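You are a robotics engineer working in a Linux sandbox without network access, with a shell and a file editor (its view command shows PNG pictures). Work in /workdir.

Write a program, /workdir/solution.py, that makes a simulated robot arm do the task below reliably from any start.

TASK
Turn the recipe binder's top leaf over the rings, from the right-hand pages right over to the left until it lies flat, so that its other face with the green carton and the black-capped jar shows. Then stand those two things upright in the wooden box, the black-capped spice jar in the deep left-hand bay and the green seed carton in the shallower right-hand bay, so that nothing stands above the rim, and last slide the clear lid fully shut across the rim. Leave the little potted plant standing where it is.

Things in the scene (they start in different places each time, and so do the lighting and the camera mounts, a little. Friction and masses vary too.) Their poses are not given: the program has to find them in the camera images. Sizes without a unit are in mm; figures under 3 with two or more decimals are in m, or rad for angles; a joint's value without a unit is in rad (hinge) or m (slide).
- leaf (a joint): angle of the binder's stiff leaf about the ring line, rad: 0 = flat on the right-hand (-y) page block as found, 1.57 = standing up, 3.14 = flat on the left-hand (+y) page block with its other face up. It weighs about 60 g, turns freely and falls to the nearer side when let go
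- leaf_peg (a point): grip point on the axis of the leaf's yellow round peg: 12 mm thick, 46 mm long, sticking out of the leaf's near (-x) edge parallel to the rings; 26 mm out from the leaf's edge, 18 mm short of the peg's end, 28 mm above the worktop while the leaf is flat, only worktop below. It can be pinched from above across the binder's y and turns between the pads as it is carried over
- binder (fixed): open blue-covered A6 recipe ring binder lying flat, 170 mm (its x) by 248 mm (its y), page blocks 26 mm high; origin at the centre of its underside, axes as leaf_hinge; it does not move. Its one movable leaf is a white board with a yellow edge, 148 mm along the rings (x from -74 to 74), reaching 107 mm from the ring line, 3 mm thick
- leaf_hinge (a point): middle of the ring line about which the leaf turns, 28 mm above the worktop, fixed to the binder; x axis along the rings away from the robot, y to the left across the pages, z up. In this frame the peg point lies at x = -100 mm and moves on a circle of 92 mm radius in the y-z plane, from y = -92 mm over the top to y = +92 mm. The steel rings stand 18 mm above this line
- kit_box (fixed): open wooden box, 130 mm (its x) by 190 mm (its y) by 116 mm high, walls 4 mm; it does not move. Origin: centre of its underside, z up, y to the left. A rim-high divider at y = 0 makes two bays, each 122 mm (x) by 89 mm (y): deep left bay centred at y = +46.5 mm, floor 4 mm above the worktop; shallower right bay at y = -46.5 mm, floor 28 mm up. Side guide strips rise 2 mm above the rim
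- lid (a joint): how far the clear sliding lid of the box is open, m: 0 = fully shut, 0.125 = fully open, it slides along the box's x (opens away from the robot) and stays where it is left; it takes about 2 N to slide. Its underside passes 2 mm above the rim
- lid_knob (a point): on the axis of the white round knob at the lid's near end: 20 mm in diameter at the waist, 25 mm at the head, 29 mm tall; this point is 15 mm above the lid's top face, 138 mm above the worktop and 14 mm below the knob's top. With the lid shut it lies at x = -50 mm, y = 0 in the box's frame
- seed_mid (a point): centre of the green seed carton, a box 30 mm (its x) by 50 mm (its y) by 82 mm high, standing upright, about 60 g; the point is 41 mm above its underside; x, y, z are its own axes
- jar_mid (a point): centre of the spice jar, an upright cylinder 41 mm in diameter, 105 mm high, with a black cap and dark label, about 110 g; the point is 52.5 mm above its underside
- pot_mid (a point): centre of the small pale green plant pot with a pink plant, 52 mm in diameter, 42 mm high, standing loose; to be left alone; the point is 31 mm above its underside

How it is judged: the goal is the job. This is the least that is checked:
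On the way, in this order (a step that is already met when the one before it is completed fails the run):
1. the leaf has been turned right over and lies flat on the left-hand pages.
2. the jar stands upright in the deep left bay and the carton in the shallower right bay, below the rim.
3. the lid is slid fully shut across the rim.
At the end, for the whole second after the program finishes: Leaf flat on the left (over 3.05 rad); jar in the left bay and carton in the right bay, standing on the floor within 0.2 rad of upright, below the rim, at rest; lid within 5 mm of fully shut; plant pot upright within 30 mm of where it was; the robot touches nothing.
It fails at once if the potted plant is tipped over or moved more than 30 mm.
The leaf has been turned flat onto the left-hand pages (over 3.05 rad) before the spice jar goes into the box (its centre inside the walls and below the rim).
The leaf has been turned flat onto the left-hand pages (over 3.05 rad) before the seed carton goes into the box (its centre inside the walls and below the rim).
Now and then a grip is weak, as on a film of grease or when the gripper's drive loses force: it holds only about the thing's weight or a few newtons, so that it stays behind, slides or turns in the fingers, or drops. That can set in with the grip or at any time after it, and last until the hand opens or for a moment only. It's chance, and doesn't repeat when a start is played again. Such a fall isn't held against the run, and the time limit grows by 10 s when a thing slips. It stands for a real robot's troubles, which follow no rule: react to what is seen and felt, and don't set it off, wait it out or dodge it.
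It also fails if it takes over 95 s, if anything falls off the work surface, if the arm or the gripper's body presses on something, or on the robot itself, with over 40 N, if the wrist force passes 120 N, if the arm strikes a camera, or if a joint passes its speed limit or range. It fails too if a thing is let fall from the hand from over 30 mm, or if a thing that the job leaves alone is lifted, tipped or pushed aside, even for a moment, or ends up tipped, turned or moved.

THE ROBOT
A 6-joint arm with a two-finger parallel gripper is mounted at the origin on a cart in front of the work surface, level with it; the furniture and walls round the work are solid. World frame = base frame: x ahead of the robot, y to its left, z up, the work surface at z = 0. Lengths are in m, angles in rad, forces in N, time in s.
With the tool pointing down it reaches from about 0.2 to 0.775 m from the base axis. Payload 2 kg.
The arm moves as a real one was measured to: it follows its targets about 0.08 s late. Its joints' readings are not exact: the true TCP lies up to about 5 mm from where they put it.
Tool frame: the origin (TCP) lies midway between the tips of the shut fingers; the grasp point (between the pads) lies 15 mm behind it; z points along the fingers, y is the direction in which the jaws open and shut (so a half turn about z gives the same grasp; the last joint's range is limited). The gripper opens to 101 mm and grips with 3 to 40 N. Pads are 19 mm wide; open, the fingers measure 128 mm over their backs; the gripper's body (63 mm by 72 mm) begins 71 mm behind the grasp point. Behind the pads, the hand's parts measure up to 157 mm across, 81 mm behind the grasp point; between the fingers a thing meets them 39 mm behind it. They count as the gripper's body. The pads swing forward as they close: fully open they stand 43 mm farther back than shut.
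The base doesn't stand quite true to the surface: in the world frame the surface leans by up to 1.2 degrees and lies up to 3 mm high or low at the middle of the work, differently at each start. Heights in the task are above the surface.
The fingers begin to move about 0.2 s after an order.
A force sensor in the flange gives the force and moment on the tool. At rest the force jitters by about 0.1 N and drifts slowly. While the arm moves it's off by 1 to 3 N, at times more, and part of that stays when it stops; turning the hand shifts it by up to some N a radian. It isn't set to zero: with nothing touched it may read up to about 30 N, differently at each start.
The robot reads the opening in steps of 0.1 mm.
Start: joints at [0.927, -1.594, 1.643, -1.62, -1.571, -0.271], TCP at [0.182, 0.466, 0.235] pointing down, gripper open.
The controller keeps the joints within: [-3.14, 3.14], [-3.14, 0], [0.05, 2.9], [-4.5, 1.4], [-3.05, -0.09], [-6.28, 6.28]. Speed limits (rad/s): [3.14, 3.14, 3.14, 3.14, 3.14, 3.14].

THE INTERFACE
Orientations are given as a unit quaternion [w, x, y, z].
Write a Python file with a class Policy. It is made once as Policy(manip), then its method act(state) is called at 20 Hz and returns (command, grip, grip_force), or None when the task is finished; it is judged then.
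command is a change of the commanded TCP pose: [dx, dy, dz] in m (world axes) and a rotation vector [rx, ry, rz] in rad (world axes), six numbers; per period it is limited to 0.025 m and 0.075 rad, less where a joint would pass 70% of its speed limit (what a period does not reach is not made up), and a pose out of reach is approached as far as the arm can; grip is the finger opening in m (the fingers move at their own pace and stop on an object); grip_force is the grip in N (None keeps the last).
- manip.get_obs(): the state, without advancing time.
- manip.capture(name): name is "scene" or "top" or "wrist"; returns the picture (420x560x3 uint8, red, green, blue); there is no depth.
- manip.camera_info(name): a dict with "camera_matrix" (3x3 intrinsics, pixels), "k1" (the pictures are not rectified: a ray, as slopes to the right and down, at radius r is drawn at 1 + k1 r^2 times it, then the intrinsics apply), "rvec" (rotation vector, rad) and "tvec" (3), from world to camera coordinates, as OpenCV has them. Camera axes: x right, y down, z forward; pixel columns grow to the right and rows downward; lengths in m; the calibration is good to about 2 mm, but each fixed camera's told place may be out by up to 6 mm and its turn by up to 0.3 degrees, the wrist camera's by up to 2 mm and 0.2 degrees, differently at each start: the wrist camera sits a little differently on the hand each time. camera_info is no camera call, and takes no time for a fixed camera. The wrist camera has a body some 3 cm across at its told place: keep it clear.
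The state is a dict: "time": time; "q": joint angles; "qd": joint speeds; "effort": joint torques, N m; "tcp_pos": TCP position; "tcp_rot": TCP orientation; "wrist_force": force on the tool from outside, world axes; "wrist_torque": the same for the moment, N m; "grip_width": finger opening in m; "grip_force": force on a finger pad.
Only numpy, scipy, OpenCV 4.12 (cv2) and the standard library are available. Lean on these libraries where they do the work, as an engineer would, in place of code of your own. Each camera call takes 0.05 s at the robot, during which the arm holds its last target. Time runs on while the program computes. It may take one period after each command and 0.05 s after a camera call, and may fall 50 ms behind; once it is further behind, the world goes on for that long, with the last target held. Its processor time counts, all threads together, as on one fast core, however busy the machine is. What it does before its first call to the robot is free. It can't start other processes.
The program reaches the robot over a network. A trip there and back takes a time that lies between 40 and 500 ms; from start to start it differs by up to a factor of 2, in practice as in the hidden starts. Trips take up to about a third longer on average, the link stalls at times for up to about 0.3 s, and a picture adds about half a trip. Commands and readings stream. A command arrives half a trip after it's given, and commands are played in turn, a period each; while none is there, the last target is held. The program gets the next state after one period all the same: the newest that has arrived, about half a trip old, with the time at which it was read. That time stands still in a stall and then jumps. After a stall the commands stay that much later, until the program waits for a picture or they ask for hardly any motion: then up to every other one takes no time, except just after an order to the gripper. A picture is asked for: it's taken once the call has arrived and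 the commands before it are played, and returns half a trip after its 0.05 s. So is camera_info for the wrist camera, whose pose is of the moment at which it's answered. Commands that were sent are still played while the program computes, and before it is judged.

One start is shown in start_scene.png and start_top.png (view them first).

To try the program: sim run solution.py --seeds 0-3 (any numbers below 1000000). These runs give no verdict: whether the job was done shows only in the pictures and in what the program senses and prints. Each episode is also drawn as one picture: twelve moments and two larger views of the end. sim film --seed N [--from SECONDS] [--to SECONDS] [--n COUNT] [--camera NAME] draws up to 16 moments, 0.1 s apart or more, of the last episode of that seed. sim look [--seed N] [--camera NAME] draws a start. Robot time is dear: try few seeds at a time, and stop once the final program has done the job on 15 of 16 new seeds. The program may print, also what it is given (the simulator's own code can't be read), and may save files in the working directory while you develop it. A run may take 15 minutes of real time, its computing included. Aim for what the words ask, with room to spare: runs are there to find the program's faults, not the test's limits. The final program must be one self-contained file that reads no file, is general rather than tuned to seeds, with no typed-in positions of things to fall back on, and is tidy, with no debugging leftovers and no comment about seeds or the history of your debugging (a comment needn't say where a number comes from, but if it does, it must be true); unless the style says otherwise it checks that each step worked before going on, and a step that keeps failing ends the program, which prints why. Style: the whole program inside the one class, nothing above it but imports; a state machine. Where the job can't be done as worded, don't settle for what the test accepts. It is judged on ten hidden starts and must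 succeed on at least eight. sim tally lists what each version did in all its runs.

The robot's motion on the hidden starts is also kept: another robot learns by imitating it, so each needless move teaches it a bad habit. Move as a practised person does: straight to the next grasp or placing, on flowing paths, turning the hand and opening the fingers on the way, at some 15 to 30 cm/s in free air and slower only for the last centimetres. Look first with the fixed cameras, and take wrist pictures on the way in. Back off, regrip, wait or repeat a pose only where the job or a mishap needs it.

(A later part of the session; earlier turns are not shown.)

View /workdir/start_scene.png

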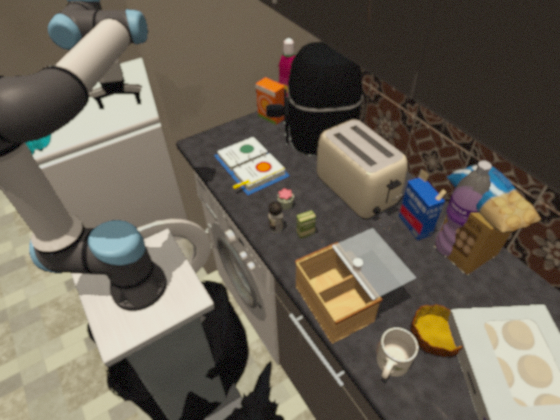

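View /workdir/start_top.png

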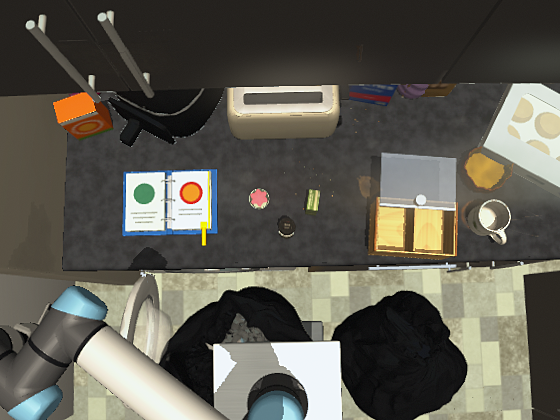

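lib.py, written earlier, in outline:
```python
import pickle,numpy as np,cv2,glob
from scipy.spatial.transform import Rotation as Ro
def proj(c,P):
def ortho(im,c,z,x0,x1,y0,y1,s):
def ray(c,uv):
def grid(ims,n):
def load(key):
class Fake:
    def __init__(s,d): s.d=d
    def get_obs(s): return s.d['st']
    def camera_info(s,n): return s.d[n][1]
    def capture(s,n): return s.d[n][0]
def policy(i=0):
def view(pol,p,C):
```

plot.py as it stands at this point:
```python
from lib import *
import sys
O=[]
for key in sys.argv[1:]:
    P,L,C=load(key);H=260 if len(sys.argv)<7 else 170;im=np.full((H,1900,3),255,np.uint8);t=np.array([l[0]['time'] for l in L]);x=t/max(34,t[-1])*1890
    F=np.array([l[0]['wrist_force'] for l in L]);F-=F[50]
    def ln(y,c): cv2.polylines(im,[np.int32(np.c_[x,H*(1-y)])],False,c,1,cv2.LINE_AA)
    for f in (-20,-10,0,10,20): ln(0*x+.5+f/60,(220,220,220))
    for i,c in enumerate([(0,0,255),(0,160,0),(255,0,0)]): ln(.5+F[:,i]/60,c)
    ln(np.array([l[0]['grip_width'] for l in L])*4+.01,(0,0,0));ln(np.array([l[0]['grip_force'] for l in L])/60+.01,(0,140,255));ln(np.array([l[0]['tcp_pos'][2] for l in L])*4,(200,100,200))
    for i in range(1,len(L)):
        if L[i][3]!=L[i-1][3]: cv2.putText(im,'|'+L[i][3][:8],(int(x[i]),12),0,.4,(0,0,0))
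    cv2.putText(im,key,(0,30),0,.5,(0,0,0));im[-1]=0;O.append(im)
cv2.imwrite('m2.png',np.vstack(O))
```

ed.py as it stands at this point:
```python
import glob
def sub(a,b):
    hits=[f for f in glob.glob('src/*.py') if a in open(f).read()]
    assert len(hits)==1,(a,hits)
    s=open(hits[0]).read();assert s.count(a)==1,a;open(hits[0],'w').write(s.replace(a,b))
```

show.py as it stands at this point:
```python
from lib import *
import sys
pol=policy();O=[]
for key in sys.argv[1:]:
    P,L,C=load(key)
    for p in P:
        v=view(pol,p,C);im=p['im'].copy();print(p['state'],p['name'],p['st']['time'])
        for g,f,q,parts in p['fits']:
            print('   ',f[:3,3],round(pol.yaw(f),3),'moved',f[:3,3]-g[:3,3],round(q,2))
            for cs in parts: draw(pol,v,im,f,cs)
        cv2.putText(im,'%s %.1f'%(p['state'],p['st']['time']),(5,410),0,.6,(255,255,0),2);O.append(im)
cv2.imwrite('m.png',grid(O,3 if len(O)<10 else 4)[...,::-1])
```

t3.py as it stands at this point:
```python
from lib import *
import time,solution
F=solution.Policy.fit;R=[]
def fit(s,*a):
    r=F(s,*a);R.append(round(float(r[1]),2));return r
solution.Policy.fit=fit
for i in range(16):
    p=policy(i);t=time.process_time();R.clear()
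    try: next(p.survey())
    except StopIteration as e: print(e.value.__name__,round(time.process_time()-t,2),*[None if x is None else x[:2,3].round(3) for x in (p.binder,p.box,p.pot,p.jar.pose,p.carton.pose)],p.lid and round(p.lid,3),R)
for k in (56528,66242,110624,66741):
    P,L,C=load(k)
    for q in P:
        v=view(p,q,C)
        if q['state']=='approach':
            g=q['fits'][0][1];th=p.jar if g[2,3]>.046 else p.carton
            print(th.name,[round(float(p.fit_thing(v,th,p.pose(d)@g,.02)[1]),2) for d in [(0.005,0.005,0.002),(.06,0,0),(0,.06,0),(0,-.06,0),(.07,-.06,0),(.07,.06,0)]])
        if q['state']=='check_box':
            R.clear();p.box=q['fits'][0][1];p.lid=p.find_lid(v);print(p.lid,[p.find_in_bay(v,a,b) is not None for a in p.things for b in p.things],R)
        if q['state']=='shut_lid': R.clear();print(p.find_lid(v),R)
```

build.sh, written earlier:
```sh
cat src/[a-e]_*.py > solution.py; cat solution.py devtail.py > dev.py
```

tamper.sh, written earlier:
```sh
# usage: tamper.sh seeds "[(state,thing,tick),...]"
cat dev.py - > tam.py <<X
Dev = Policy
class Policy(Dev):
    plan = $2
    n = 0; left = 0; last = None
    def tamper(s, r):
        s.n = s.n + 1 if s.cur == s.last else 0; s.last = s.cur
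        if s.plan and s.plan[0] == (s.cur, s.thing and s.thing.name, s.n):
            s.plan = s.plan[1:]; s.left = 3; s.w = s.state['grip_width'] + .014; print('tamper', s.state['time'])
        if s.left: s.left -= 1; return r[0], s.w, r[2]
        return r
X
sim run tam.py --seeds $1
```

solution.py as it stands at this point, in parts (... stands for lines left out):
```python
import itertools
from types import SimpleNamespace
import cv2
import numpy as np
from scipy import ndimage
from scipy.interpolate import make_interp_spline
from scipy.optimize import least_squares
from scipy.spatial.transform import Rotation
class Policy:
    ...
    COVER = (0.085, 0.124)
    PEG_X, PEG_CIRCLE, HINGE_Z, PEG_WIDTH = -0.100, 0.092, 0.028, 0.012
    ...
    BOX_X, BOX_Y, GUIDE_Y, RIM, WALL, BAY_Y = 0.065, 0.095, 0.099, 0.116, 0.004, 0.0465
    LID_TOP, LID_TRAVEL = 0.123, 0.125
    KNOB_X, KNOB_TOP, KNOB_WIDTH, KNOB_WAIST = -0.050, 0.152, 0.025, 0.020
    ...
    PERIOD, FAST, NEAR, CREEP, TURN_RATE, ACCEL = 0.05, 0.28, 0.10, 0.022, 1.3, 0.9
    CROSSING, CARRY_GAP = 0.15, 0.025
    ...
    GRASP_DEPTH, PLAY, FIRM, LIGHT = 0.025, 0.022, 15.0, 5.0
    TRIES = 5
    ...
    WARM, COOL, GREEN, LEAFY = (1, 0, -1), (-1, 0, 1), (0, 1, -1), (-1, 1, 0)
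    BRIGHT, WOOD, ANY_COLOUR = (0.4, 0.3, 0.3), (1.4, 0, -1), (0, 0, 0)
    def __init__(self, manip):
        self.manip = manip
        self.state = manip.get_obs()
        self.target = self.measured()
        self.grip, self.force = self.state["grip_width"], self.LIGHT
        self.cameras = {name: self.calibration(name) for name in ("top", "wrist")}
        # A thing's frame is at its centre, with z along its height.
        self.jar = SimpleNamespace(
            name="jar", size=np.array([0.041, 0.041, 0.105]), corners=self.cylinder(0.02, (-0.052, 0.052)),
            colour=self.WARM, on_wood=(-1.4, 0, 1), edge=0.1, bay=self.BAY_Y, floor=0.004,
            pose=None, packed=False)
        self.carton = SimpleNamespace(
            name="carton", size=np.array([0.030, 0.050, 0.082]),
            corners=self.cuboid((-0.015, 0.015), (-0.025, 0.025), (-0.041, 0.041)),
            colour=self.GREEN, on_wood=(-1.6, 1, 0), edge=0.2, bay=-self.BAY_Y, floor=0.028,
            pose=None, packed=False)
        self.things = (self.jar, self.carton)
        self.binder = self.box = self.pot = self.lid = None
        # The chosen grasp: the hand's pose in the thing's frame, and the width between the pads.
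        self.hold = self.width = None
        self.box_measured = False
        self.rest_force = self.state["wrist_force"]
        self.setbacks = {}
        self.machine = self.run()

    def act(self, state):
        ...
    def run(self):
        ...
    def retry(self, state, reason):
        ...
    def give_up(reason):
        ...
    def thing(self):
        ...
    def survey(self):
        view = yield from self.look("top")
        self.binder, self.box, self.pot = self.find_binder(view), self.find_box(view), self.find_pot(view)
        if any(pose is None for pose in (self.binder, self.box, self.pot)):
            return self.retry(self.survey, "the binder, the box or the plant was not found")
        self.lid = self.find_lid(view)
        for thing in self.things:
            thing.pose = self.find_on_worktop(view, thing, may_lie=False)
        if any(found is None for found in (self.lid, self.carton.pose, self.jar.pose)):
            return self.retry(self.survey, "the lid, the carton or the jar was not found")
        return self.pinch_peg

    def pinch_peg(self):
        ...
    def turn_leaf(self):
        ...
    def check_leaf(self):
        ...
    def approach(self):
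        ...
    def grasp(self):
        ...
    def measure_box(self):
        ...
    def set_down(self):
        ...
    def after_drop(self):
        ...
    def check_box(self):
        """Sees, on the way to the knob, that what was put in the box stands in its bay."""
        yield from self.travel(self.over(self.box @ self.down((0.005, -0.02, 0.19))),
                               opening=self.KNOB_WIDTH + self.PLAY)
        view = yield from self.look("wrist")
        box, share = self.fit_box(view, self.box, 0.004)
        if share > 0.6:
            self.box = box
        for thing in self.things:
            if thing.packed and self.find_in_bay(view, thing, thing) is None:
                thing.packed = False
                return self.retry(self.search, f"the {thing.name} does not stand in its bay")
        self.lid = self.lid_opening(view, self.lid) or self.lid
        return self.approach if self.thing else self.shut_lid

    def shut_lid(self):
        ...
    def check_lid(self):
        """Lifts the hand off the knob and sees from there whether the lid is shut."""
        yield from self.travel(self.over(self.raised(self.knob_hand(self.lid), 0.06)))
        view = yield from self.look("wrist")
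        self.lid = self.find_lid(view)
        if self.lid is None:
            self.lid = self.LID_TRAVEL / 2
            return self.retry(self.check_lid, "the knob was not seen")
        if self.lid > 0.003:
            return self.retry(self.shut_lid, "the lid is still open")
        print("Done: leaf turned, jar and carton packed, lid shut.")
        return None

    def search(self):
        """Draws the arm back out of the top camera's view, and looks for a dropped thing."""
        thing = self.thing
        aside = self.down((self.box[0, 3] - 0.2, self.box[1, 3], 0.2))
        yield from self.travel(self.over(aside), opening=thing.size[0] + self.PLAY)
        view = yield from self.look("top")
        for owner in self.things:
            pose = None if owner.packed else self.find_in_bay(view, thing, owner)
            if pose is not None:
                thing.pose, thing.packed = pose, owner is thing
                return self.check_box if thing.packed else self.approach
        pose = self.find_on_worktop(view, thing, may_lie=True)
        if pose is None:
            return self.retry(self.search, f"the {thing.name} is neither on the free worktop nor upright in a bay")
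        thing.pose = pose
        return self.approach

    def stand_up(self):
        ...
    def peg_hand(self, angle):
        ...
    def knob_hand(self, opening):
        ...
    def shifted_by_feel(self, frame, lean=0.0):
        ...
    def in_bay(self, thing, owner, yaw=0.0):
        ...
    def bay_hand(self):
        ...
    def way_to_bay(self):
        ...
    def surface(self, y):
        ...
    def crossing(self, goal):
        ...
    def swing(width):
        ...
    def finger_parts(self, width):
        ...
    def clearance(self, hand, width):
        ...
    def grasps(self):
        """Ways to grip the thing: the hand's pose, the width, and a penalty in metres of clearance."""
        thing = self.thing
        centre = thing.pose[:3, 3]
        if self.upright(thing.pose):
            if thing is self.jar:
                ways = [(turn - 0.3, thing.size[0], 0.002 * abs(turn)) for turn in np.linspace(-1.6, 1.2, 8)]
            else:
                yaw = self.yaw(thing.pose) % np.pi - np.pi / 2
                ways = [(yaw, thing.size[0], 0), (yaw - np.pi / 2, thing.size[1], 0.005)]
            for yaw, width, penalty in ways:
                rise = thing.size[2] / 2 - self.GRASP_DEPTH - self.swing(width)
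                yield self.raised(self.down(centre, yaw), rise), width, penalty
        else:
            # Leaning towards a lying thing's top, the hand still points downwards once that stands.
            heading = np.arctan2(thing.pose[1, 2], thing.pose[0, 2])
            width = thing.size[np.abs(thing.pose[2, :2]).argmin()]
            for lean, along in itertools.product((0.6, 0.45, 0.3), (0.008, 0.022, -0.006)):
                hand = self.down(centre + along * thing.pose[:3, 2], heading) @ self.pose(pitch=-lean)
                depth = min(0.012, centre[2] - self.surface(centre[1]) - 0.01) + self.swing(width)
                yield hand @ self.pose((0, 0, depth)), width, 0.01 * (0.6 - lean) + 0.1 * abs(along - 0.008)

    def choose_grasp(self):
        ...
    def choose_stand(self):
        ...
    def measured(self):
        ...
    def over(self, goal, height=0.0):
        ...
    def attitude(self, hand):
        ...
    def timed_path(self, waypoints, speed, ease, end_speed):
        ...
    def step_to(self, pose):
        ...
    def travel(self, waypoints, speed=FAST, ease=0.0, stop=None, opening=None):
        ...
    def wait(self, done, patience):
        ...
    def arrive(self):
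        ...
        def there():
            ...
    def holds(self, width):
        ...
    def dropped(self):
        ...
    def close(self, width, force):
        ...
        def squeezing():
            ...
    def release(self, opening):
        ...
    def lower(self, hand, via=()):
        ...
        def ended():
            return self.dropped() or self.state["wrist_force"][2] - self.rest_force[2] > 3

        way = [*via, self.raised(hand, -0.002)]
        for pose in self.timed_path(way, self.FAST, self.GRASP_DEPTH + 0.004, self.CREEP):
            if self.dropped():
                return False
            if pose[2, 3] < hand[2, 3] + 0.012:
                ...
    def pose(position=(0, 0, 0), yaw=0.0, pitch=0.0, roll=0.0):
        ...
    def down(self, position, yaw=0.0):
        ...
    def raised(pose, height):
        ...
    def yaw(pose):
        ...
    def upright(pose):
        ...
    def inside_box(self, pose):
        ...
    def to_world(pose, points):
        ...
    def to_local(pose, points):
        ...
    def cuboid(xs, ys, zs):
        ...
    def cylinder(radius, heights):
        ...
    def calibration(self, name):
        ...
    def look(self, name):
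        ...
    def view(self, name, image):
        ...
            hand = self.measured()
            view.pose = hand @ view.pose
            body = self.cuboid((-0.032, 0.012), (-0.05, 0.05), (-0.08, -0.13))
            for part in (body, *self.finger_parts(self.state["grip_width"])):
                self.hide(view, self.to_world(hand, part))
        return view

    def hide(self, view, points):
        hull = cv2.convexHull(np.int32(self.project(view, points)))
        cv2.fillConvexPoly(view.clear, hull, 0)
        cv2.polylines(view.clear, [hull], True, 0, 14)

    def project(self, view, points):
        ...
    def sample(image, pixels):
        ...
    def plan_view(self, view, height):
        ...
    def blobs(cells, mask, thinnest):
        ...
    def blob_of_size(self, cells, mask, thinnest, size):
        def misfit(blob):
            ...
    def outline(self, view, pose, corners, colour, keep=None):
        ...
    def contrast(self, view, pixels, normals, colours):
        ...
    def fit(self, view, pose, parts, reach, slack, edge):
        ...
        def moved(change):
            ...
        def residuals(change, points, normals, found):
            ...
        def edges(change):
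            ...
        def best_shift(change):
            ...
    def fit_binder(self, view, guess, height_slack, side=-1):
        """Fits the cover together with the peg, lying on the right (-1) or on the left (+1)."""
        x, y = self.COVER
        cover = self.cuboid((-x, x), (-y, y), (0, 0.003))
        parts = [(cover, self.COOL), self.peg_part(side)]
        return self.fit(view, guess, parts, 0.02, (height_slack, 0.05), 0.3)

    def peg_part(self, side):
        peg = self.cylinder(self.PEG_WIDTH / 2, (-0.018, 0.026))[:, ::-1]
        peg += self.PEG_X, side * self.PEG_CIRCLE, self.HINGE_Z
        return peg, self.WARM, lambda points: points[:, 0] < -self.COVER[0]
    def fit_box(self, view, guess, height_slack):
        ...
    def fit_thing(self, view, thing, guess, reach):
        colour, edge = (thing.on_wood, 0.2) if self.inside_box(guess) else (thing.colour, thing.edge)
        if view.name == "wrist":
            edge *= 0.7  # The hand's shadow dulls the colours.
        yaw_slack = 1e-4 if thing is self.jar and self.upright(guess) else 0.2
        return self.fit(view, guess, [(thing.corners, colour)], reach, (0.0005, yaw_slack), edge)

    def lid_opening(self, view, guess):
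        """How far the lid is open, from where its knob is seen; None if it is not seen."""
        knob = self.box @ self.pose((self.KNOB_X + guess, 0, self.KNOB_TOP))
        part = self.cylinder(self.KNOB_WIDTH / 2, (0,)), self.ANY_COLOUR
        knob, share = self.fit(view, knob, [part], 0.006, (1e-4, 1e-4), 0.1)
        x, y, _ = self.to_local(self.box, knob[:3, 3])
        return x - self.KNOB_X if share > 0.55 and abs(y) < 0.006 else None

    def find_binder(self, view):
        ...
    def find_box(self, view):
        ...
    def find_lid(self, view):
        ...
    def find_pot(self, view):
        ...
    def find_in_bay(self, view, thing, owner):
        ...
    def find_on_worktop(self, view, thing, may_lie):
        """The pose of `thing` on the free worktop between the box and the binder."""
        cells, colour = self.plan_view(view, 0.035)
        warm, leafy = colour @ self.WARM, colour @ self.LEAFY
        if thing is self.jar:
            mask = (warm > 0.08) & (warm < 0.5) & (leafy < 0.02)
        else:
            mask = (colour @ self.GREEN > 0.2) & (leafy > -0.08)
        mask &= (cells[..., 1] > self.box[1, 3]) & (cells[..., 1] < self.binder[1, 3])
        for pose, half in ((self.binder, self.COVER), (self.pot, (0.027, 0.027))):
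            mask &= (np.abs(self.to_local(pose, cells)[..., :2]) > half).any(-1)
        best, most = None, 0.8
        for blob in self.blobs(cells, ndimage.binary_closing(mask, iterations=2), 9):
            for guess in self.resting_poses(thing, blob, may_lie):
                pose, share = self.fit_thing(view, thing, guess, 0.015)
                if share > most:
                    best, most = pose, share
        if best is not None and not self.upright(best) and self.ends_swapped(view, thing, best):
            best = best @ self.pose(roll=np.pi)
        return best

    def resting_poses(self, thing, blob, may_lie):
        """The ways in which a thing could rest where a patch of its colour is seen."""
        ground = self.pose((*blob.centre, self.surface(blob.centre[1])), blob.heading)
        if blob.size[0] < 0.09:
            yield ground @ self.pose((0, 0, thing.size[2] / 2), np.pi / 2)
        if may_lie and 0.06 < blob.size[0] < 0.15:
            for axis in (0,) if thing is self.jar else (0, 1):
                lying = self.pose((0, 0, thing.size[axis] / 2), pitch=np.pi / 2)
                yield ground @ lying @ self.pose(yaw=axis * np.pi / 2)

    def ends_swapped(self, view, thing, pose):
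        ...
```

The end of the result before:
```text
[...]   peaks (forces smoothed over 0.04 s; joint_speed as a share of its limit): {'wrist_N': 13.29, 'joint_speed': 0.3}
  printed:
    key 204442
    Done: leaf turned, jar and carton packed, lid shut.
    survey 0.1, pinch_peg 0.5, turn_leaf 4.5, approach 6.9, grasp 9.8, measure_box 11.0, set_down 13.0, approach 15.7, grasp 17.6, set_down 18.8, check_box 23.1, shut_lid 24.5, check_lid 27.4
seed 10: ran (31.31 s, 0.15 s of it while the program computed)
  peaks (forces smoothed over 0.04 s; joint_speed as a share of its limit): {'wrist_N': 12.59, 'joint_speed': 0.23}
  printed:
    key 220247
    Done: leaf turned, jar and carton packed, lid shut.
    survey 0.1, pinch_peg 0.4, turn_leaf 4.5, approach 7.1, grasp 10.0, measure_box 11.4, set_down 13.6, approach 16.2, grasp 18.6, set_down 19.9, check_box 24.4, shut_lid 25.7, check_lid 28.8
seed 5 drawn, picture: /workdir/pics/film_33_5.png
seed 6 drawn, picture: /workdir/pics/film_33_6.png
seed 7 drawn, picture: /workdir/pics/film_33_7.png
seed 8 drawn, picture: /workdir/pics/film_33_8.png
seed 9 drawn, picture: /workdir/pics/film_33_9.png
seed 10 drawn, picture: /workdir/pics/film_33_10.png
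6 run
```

```bash
cd /workdir; cat > sh.py <<'E'
from lib import *
import sys,re
pol=policy();t=open('out').read()
for k in re.findall(r'key (\d+)',t):
    P,L,C=load(k);box=[p for p in P if p['state']=='check_box']
    lid=pol.to_local(box[-1]['fits'][0][1],P[-1]['fits'][0][1][:3,3])[0]+.05 if box else 9
    print(k,*['%s:%s'%(p['state'][:3],','.join('%.2f'%f[2] for f in p['fits'])) for p in P[1:]],'lid %.1f'%(lid*1e3))
cv2.imwrite('m.png',grid([cv2.resize(cv2.imread(f)[675:1000],None,fx=.8,fy=.8,interpolation=cv2.INTER_AREA) for f in re.findall(r'picture: (\S+)',t)],2))
E
python3 sh.py; K=$(grep key out | awk '{print $2}'); python3 plot.py $K
```

View /workdir/m2.png

View /workdir/m.png

```text
98138 pin:1.00 app:0.89 mea:1.00 app:1.00 che:1.00,1.00,0.95,0.74 che:1.00 lid -1.7
176216 pin:1.00 app:0.88 mea:1.00 app:0.89 che:1.00,1.00,0.96,0.89 che:0.92 lid -0.4
941354 pin:1.00 app:0.96 mea:1.00 app:1.00 che:1.00,1.00,0.92,0.87 che:1.00 lid -1.8
163714 pin:1.00 app:0.81 mea:1.00 app:0.87 che:1.00,1.00,0.85,0.63 che:0.97 lid -1.4
204442 pin:1.00 app:0.87 mea:1.00 app:0.89 che:1.00,1.00,0.84,0.89 che:0.92 lid -0.8
220247 pin:1.00 app:0.96 mea:1.00 app:1.00 che:1.00,0.97,0.95,0.90 che:1.00 lid -0.8
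```

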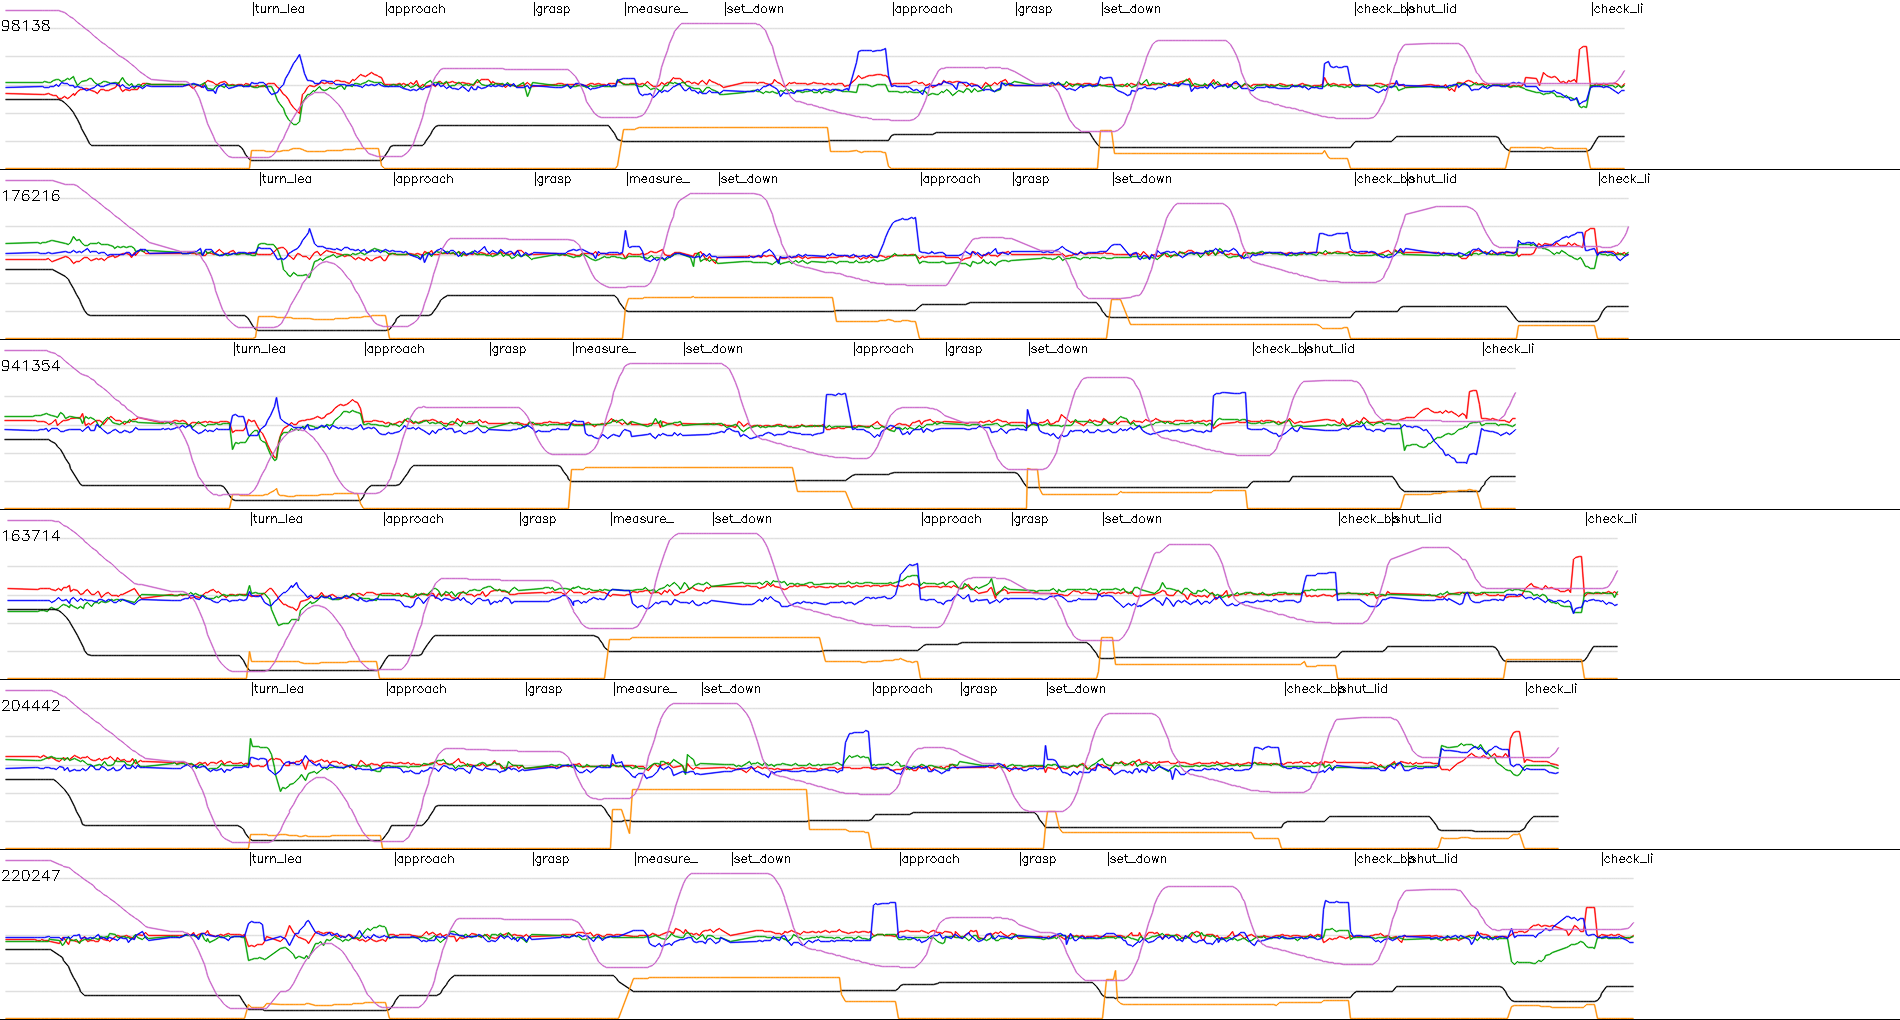

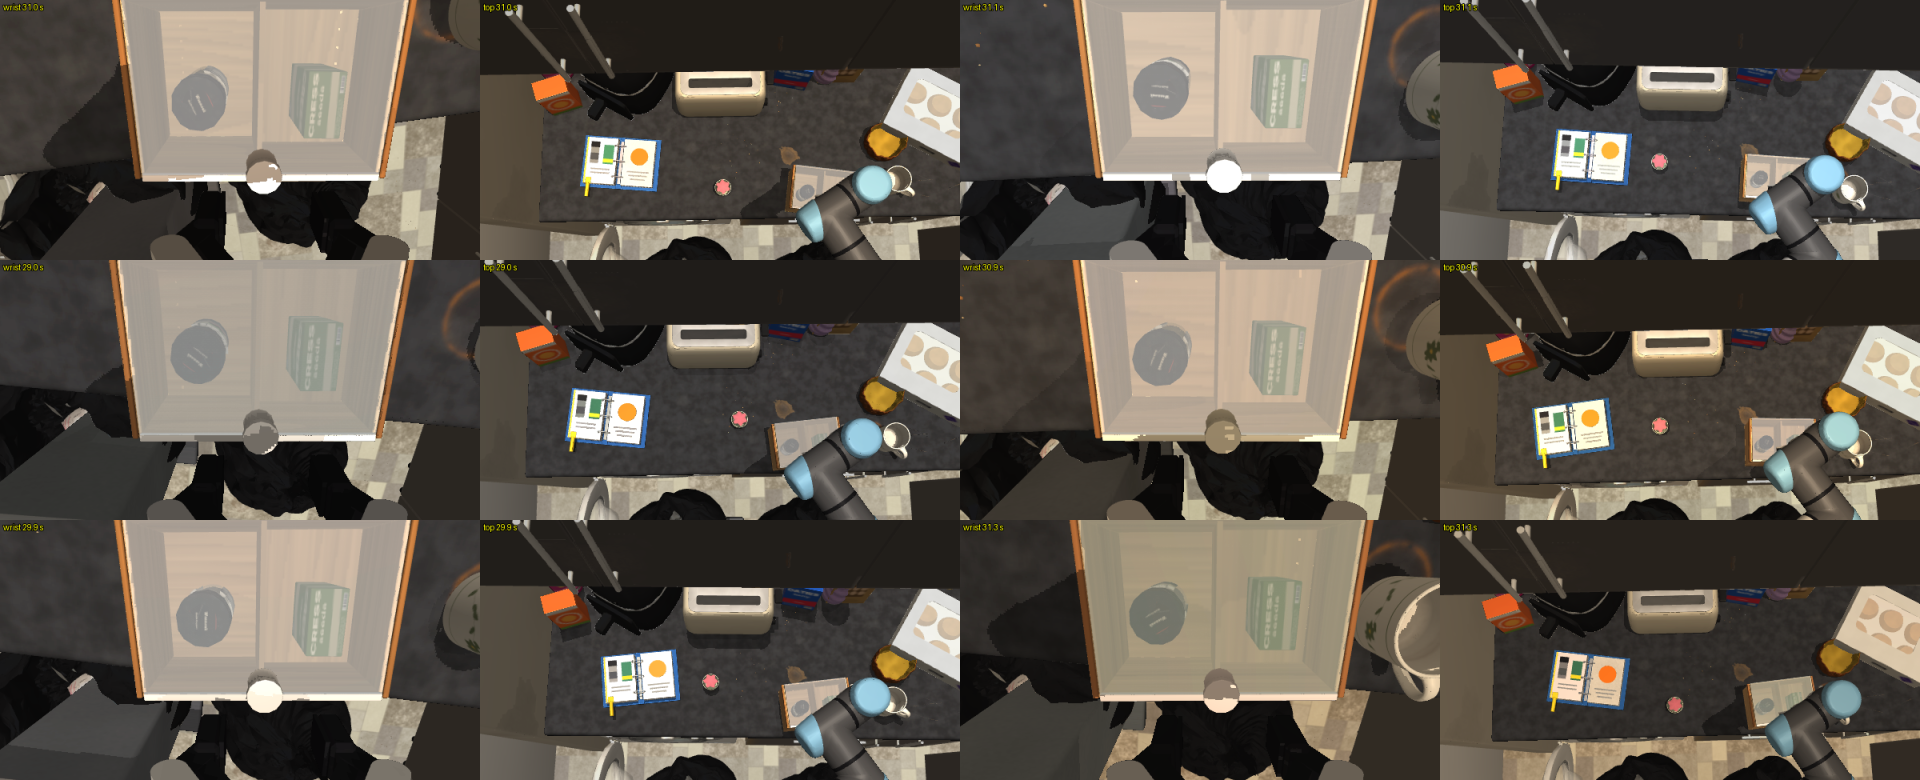

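```bash
cd /workdir; python3 - <<'E'
from ed import sub
sub("if pose[2, 3] < hand[2, 3] + 0.012:","if np.linalg.norm(pose[:3, 3] - hand[:3, 3]) < 0.012:")
sub("(1e-4, 1e-4), 0.1)","(1e-4, 1e-4), 0.07)")
sub("if thing.packed and self.find_in_bay","if thing.packed and thing is not self.seen_packed and self.find_in_bay")
sub('''owner is thing
''','''owner is thing
                self.seen_packed = thing if thing.packed else None
''')
sub('''        self.box_measured = False
''','''        self.box_measured = False
        self.seen_packed = None  # A thing that the top camera has found standing in its bay.
''')
E
sh build.sh; sed -i 's/s.left = 3/s.left = 7 if s.cur == "turn_leaf" else 3/' tamper.sh;  sh tamper.sh 5-6 "[('turn_leaf','jar',0),('measure_box','jar',11)]" | tee out
```

```text
seed 5: ran (22.22 s, 0.5 s of it while the program computed)
  peaks (forces smoothed over 0.04 s; joint_speed as a share of its limit): {'wrist_N': 21.08, 'joint_speed': 0.41}
  printed:
    key 98138
    tamper 4.525
    5.5 s: the peg slipped out.
    tamper 16.65
    17.4 s: the jar slipped out.
    19.1 s: the jar is neither on the free worktop nor upright in a bay.
    19.6 s: the jar is neither on the free worktop nor upright in a bay.
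    20.0 s: the jar is neither on the free worktop nor upright in a bay.
    20.3 s: the jar is neither on the free worktop nor upright in a bay.
    Giving up: the jar is neither on the free worktop nor upright in a bay, 5 times.
    survey 0.1, pinch_peg 0.6, turn_leaf 4.5, check_leaf 5.5, pinch_peg 6.9, turn_leaf 9.5, approach 11.8, grasp 14.8, measure_box 16.1, search 17.4, search 19.1, search 19.6, search 20.0, search 20.3
seed 6: ran (42.23 s, 0.21 s of it while the program computed)
  peaks (forces smoothed over 0.04 s; joint_speed as a share of its limit): {'wrist_N': 11.95, 'joint_speed': 0.43}
  printed:
    key 176216
    tamper 4.5833
    5.5 s: the peg slipped out.
    tamper 16.8917
    17.7 s: the jar slipped out.
    Done: leaf turned, jar and carton packed, lid shut.
    survey 0.1, pinch_peg 0.5, turn_leaf 4.6, check_leaf 5.5, pinch_peg 7.0, turn_leaf 9.5, approach 12.0, grasp 15.1, measure_box 16.3, search 17.7, approach 19.5, grasp 21.7, measure_box 22.9, set_down 25.0, approach 27.9, grasp 30.0, set_down 31.2, check_box 35.4, shut_lid 36.8, check_lid 39.8
seed 5 drawn, picture: /workdir/pics/film_35_5.png
seed 6 drawn, picture: /workdir/pics/film_35_6.png
2 run
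```

```bash
cd /workdir; python3 show.py 98138 | tail -8
```

View /workdir/m.png

```text
    [ 0.4093 -0.2727  0.0212] -0.141 moved [-0.003   0.0071 -0.    ] 0.48
search top 20.7417
    [ 0.4296 -0.2763  0.0565] -0.133 moved [0.0214 0.0076 0.    ] 0.46
    [ 0.3995 -0.4005  0.0805] -0.133 moved [ 0.0036 -0.0244  0.    ] 0.2
    [ 0.5821 -0.0353  0.0563] 0.927 moved [0.012  0.0046 0.    ] 0.38
    [ 0.5283 -0.2421  0.0536] 1.571 moved [-0.0037  0.0009 -0.    ] 0.79
    [ 0.5083 -0.2437  0.0216] -0.059 moved [-0.0237 -0.0007 -0.    ] 0.64
    [ 0.4095 -0.2727  0.0212] -0.143 moved [-0.0029  0.0071 -0.    ] 0.48
```

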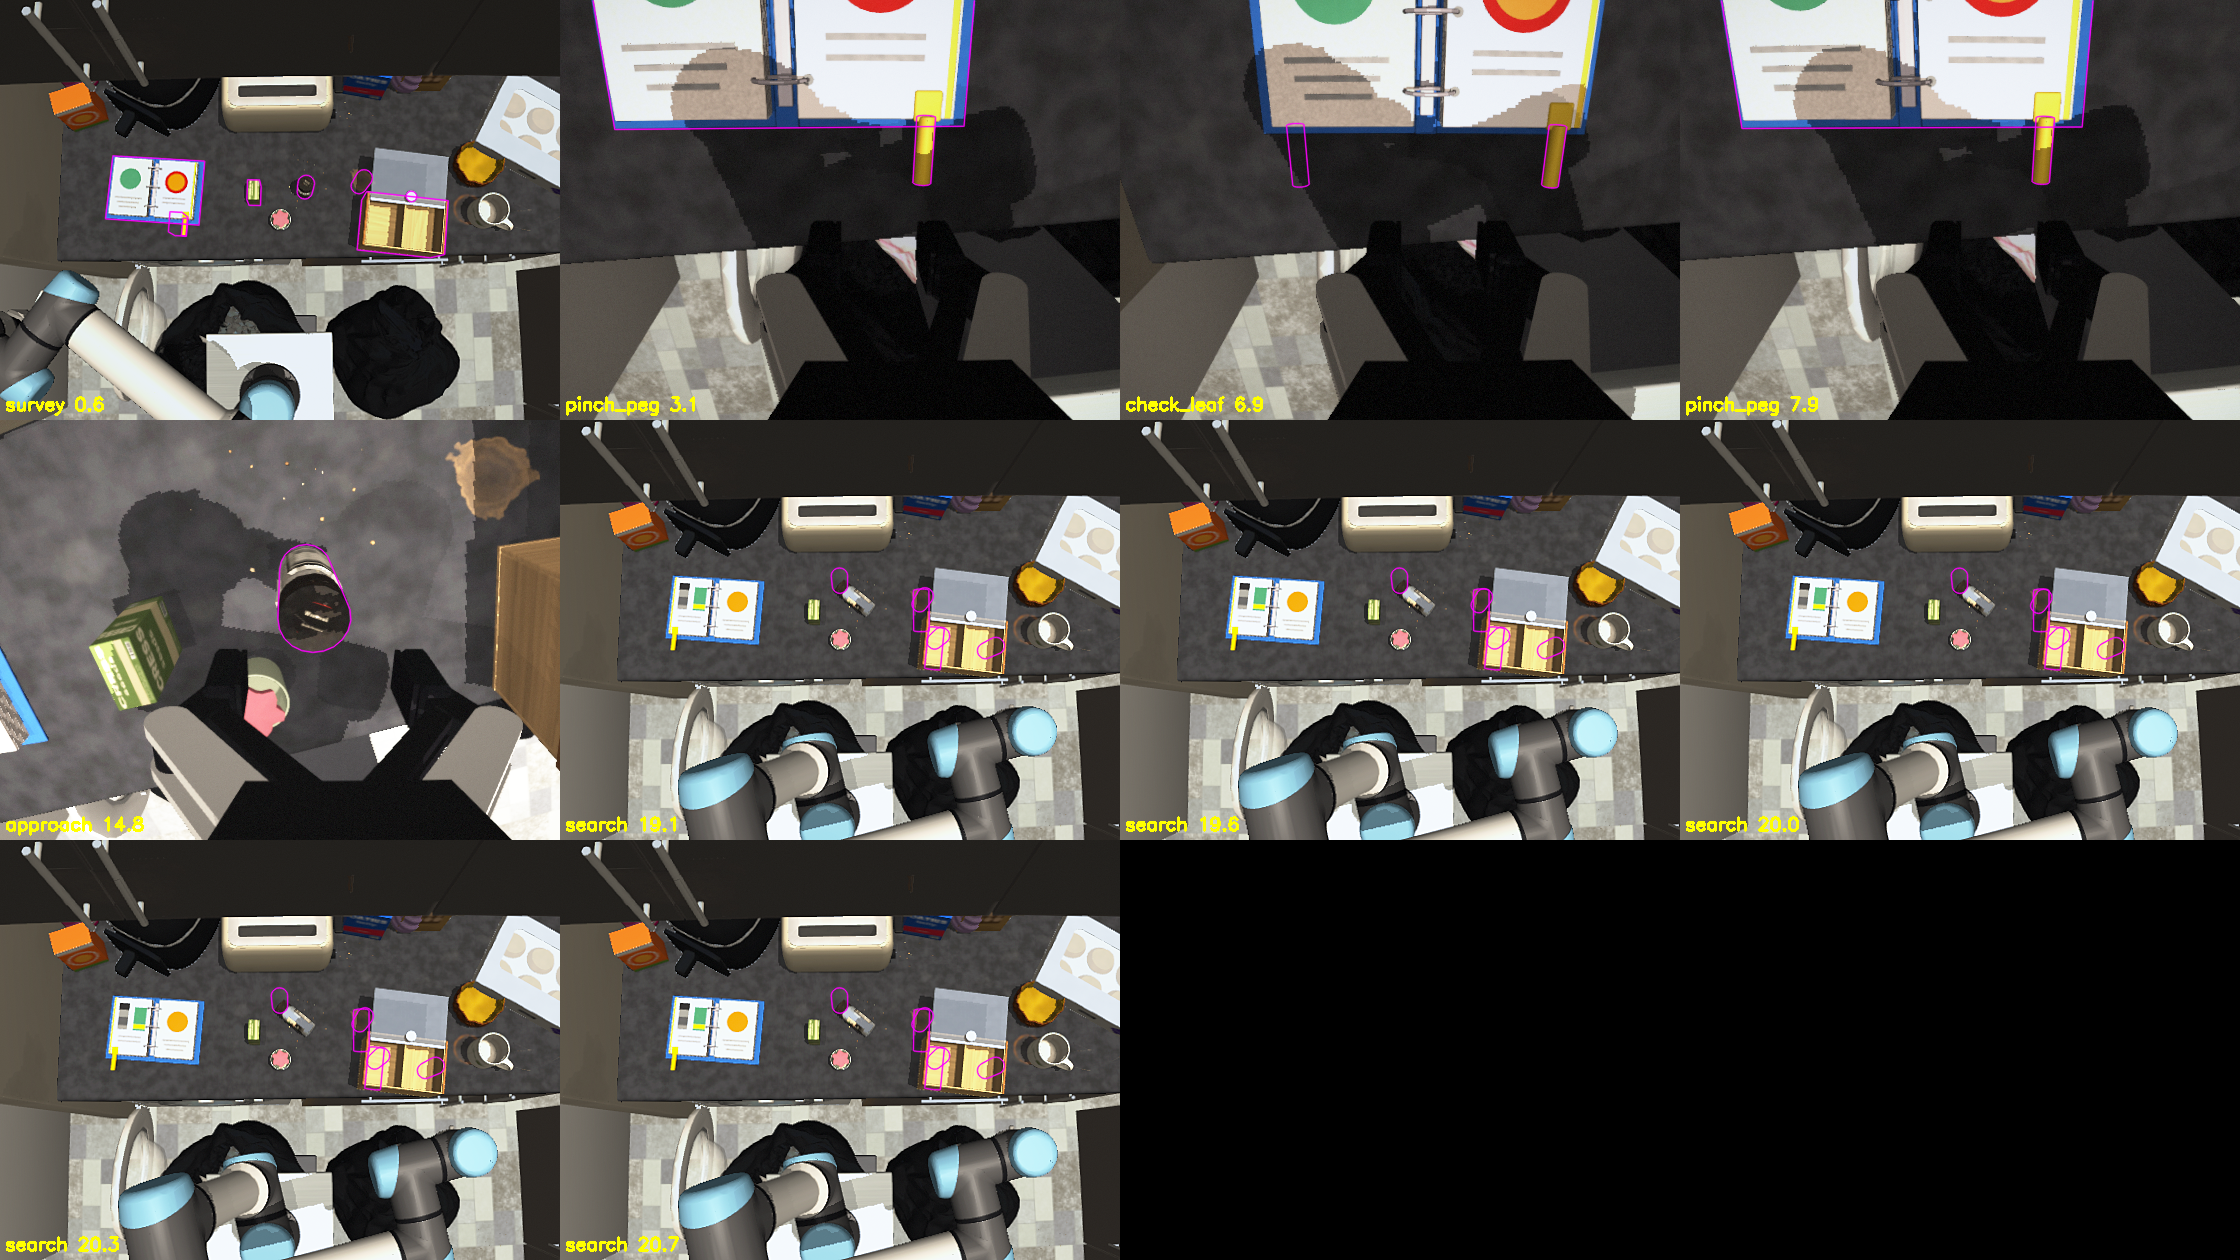

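```bash
cd /workdir; cp data/r98138.pkl data/r1.pkl; python3 -c "
from lib import *
p=policy();P,L,C=load(1);v=view(p,P[-1],C);cells,c=p.plan_view(v,.035)
O=[np.clip(128+(c@w)*k,0,255).T[::-1,::-1][:,220:460] for w,k in ((p.WARM,400),(p.BRIGHT,120),(p.LEAFY,600),((1.15,0,-1),400))]
cv2.imwrite('m.png',cv2.resize(np.uint8(grid(O,2)),None,fx=3,fy=3))"
```

View /workdir/m.png

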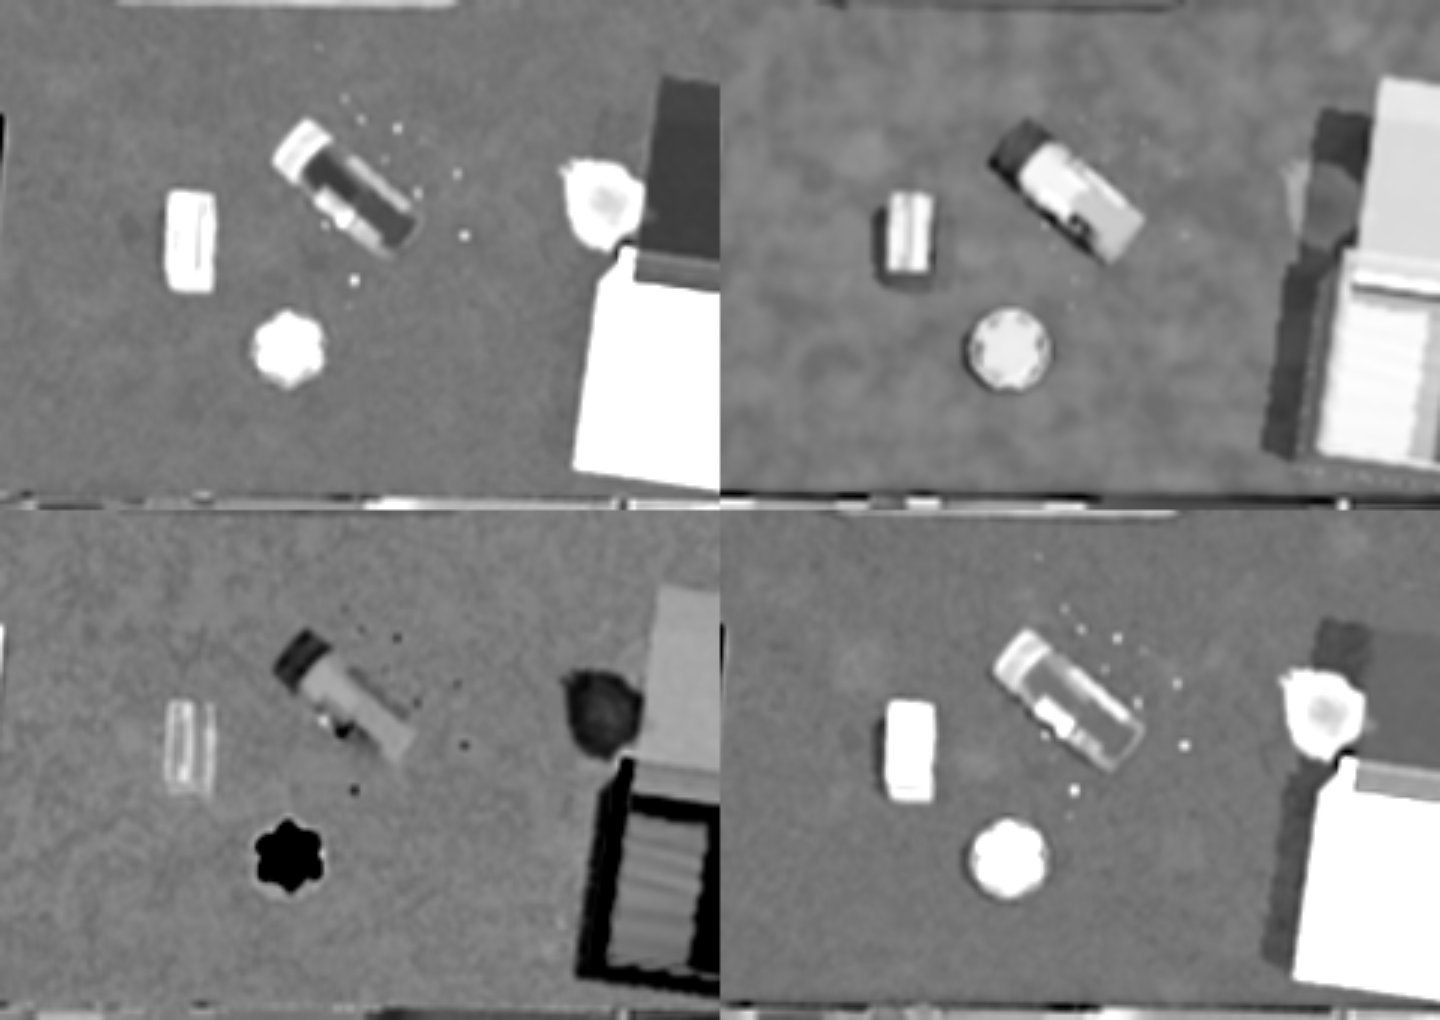

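```bash
cd /workdir; python3 - <<'E'
from ed import sub
sub('''        warm, leafy = colour @ self.WARM, colour @ self.LEAFY
        if thing is self.jar:
            mask = (warm > 0.08) & (warm < 0.5) & (leafy < 0.02)
        else:
            mask = (colour @ self.GREEN > 0.2) & (leafy > -0.08)
''','''        if thing is self.jar:
            mask = (colour @ self.WARM > 0.08) | (colour @ self.BRIGHT > 0.45)
        else:
            mask = (colour @ self.GREEN > 0.2) & (colour @ self.LEAFY > -0.08)
''')
sub('''        for pose, half in ((self.binder, self.COVER), (self.pot, (0.027, 0.027))):
            mask &= (np.abs(self.to_local(pose, cells)[..., :2]) > half).any(-1)
''','''        x, y = self.COVER
        known = [(self.binder, self.cuboid((-x, x), (-y, y), (0,))), (self.pot, self.cylinder(0.026, (0, 0.06))),
                 (self.box, self.cuboid((-self.BOX_X, self.BOX_X + self.lid), (-self.BOX_Y, self.BOX_Y), (0, self.RIM)))]
        known += [(other.pose, other.corners) for other in self.things if other is not thing and other.pose is not None]
        free = SimpleNamespace(**{**vars(view), "clear": view.clear.copy()})
        for pose, corners in known:
            self.hide(free, self.to_world(pose, corners), margin=1)
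        mask &= self.sample(free.clear, self.project(view, cells)) > 0
''')
sub("def hide(self, view, points):","def hide(self, view, points, margin=7):")
sub("True, 0, 14)","True, 0, 2 * margin)")
sub('''        for thing in self.things:
            thing.pose = self.find_on_worktop(view, thing, may_lie=False)
        if any(found is None for found in (self.lid, self.carton.pose, self.jar.pose)):
            return self.retry(self.survey, "the lid, the carton or the jar was not found")''','''        if self.lid is None:
            return self.retry(self.survey, "the lid's knob was not found")
        for thing in (self.carton, self.jar):
            thing.pose = self.find_on_worktop(view, thing, may_lie=False)
            if thing.pose is None:
                return self.retry(self.survey, f"the {thing.name} was not found")''')
sub("if may_lie and 0.06 < blob.size[0] < 0.15:","if may_lie and 0.75 < blob.size[0] / thing.size[2] < 1.4:")
sub('''        colour, edge = (thing.on_wood, 0.2) if self.inside_box(guess) else (thing.colour, thing.edge)
''','''        colour, edge = thing.colour, thing.edge
        if self.inside_box(guess):
            colour, edge = thing.on_wood, 0.2
        elif thing is self.jar and not self.upright(guess):
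            colour, edge = self.ANY_COLOUR, 0.25
''')
sub("best, most = None, 0.8","best, most = None, 0.75")
E
sh build.sh; python3 t3.py 2>&1| grep -E "^(pinch|surv)";  python3 -c "
from lib import *
p=policy(5)
try: next(p.survey())
except StopIteration: pass
P,L,C=load(1);v=view(p,P[-1],C);T=p.find_on_worktop(v,p.jar,True);print(T,p.fit_thing(v,p.jar,T,.01)[1]);p.jar.pose=T;print(p.choose_grasp(),p.choose_stand())
"; sh tamper.sh 5 "[('measure_box','jar',11)]" | tee out
```

```text
pinch_peg 0.16 [0.527 0.253] [ 0.441 -0.297] [ 0.438 -0.03 ] [0.51  0.022] [ 0.5   -0.103] 0.118 [1.0, 1.0, 1.0, 0.47, 1.0, 0.41, 1.0]
pinch_peg 0.16 [0.508 0.245] [ 0.413 -0.334] [ 0.506 -0.107] [ 0.42  -0.045] [0.508 0.028] 0.118 [1.0, 1.0, 1.0, 1.0, 0.41, 1.0, 0.66]
pinch_peg 0.15 [0.518 0.257] [ 0.435 -0.308] [0.514 0.026] [ 0.434 -0.035] [ 0.514 -0.108] 0.113 [1.0, 1.0, 1.0, 1.0, 0.43, 1.0]
pinch_peg 0.15 [0.514 0.313] [ 0.416 -0.322] [ 0.507 -0.105] [0.499 0.027] [ 0.418 -0.024] 0.12 [1.0, 1.0, 1.0, 0.46, 1.0, 0.39, 1.0]
pinch_peg 0.16 [0.525 0.272] [ 0.424 -0.331] [ 0.423 -0.026] [0.509 0.021] [ 0.505 -0.094] 0.124 [1.0, 1.0, 1.0, 0.44, 1.0, 0.44, 1.0, 0.6]
pinch_peg 0.16 [0.526 0.294] [ 0.41  -0.331] [ 0.434 -0.035] [ 0.513 -0.098] [0.504 0.031] 0.108 [1.0, 1.0, 1.0, 0.4, 1.0, 0.4, 1.0, 0.71]
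pinch_peg 0.16 [0.524 0.303] [ 0.424 -0.298] [ 0.506 -0.107] [0.512 0.031] [ 0.43  -0.043] 0.118 [1.0, 1.0, 1.0, 0.43, 1.0, 0.44, 1.0]
pinch_peg 0.15 [0.52  0.257] [ 0.446 -0.319] [0.501 0.035] [ 0.517 -0.102] [ 0.425 -0.051] 0.122 [1.0, 1.0, 1.0, 1.0, 0.4, 1.0]
pinch_peg 0.15 [0.514 0.307] [ 0.439 -0.335] [0.508 0.028] [ 0.427 -0.046] [ 0.499 -0.102] 0.111 [1.0, 1.0, 1.0, 0.46, 1.0, 0.42, 1.0]
pinch_peg 0.15 [0.531 0.25 ] [ 0.428 -0.347] [ 0.436 -0.028] [ 0.511 -0.098] [0.511 0.021] 0.116 [1.0, 1.0, 1.0, 0.43, 1.0, 0.43, 1.0]
pinch_peg 0.16 [0.5   0.268] [ 0.407 -0.295] [ 0.421 -0.041] [0.496 0.035] [ 0.492 -0.117] 0.124 [1.0, 1.0, 1.0, 0.39, 1.0, 0.38, 1.0]
pinch_peg 0.14 [0.535 0.255] [ 0.442 -0.294] [0.516 0.025] [ 0.52  -0.093] [ 0.435 -0.035] 0.111 [1.0, 1.0, 1.0, 1.0, 0.38, 1.0]
pinch_peg 0.17 [0.513 0.309] [ 0.421 -0.34 ] [0.514 0.026] [ 0.431 -0.045] [ 0.5   -0.105] 0.122 [1.0, 1.0, 1.0, 0.44, 1.0, 0.42, 1.0, 0.64]
pinch_peg 0.15 [0.524 0.266] [ 0.432 -0.315] [ 0.427 -0.024] [ 0.508 -0.103] [0.506 0.047] 0.116 [1.0, 1.0, 1.0, 1.0, 0.6, 1.0]
pinch_peg 0.15 [0.533 0.301] [ 0.417 -0.293] [0.502 0.037] [ 0.508 -0.099] [ 0.44  -0.041] 0.125 [1.0, 1.0, 1.0, 1.0, 0.43, 1.0]
pinch_peg 0.18 [0.522 0.3  ] [ 0.428 -0.345] [0.499 0.032] [ 0.512 -0.116] [ 0.434 -0.028] 0.115 [1.0, 1.0, 1.0, 0.34, 1.0, 0.4, 1.0, 0.48, 0.76]
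[[ 0.     -0.7738  0.6335  0.5457]
 [ 0.      0.6335  0.7738 -0.0731]
 [-1.      0.      0.      0.0205]
 [ 0.      0.      0.      1.    ]] 1.0
True [[ 0.0269 -0.9958  0.0871  0.4208]
 [-0.2943 -0.0911 -0.9514  0.0289]
 [ 0.9553 -0.     -0.2955  0.0558]
 [ 0.      0.      0.      1.    ]]
seed 5: ran (48.57 s, 0.28 s of it while the program computed)
  peaks (forces smoothed over 0.04 s; joint_speed as a share of its limit): {'wrist_N': 21.04, 'joint_speed': 0.61}
  printed:
    key 98138
    tamper 11.7583
    12.5 s: the jar slipped out.
    Done: leaf turned, jar and carton packed, lid shut.
    survey 0.1, pinch_peg 0.6, turn_leaf 4.5, approach 6.9, grasp 10.0, measure_box 11.2, search 12.5, approach 14.2, grasp 17.2, stand_up 18.4, approach 24.9, grasp 27.2, measure_box 28.6, set_down 31.1, approach 33.6, grasp 36.2, set_down 37.4, check_box 42.1, shut_lid 43.4, check_lid 46.2
seed 5 drawn, picture: /workdir/pics/film_36_5.png
1 run
```

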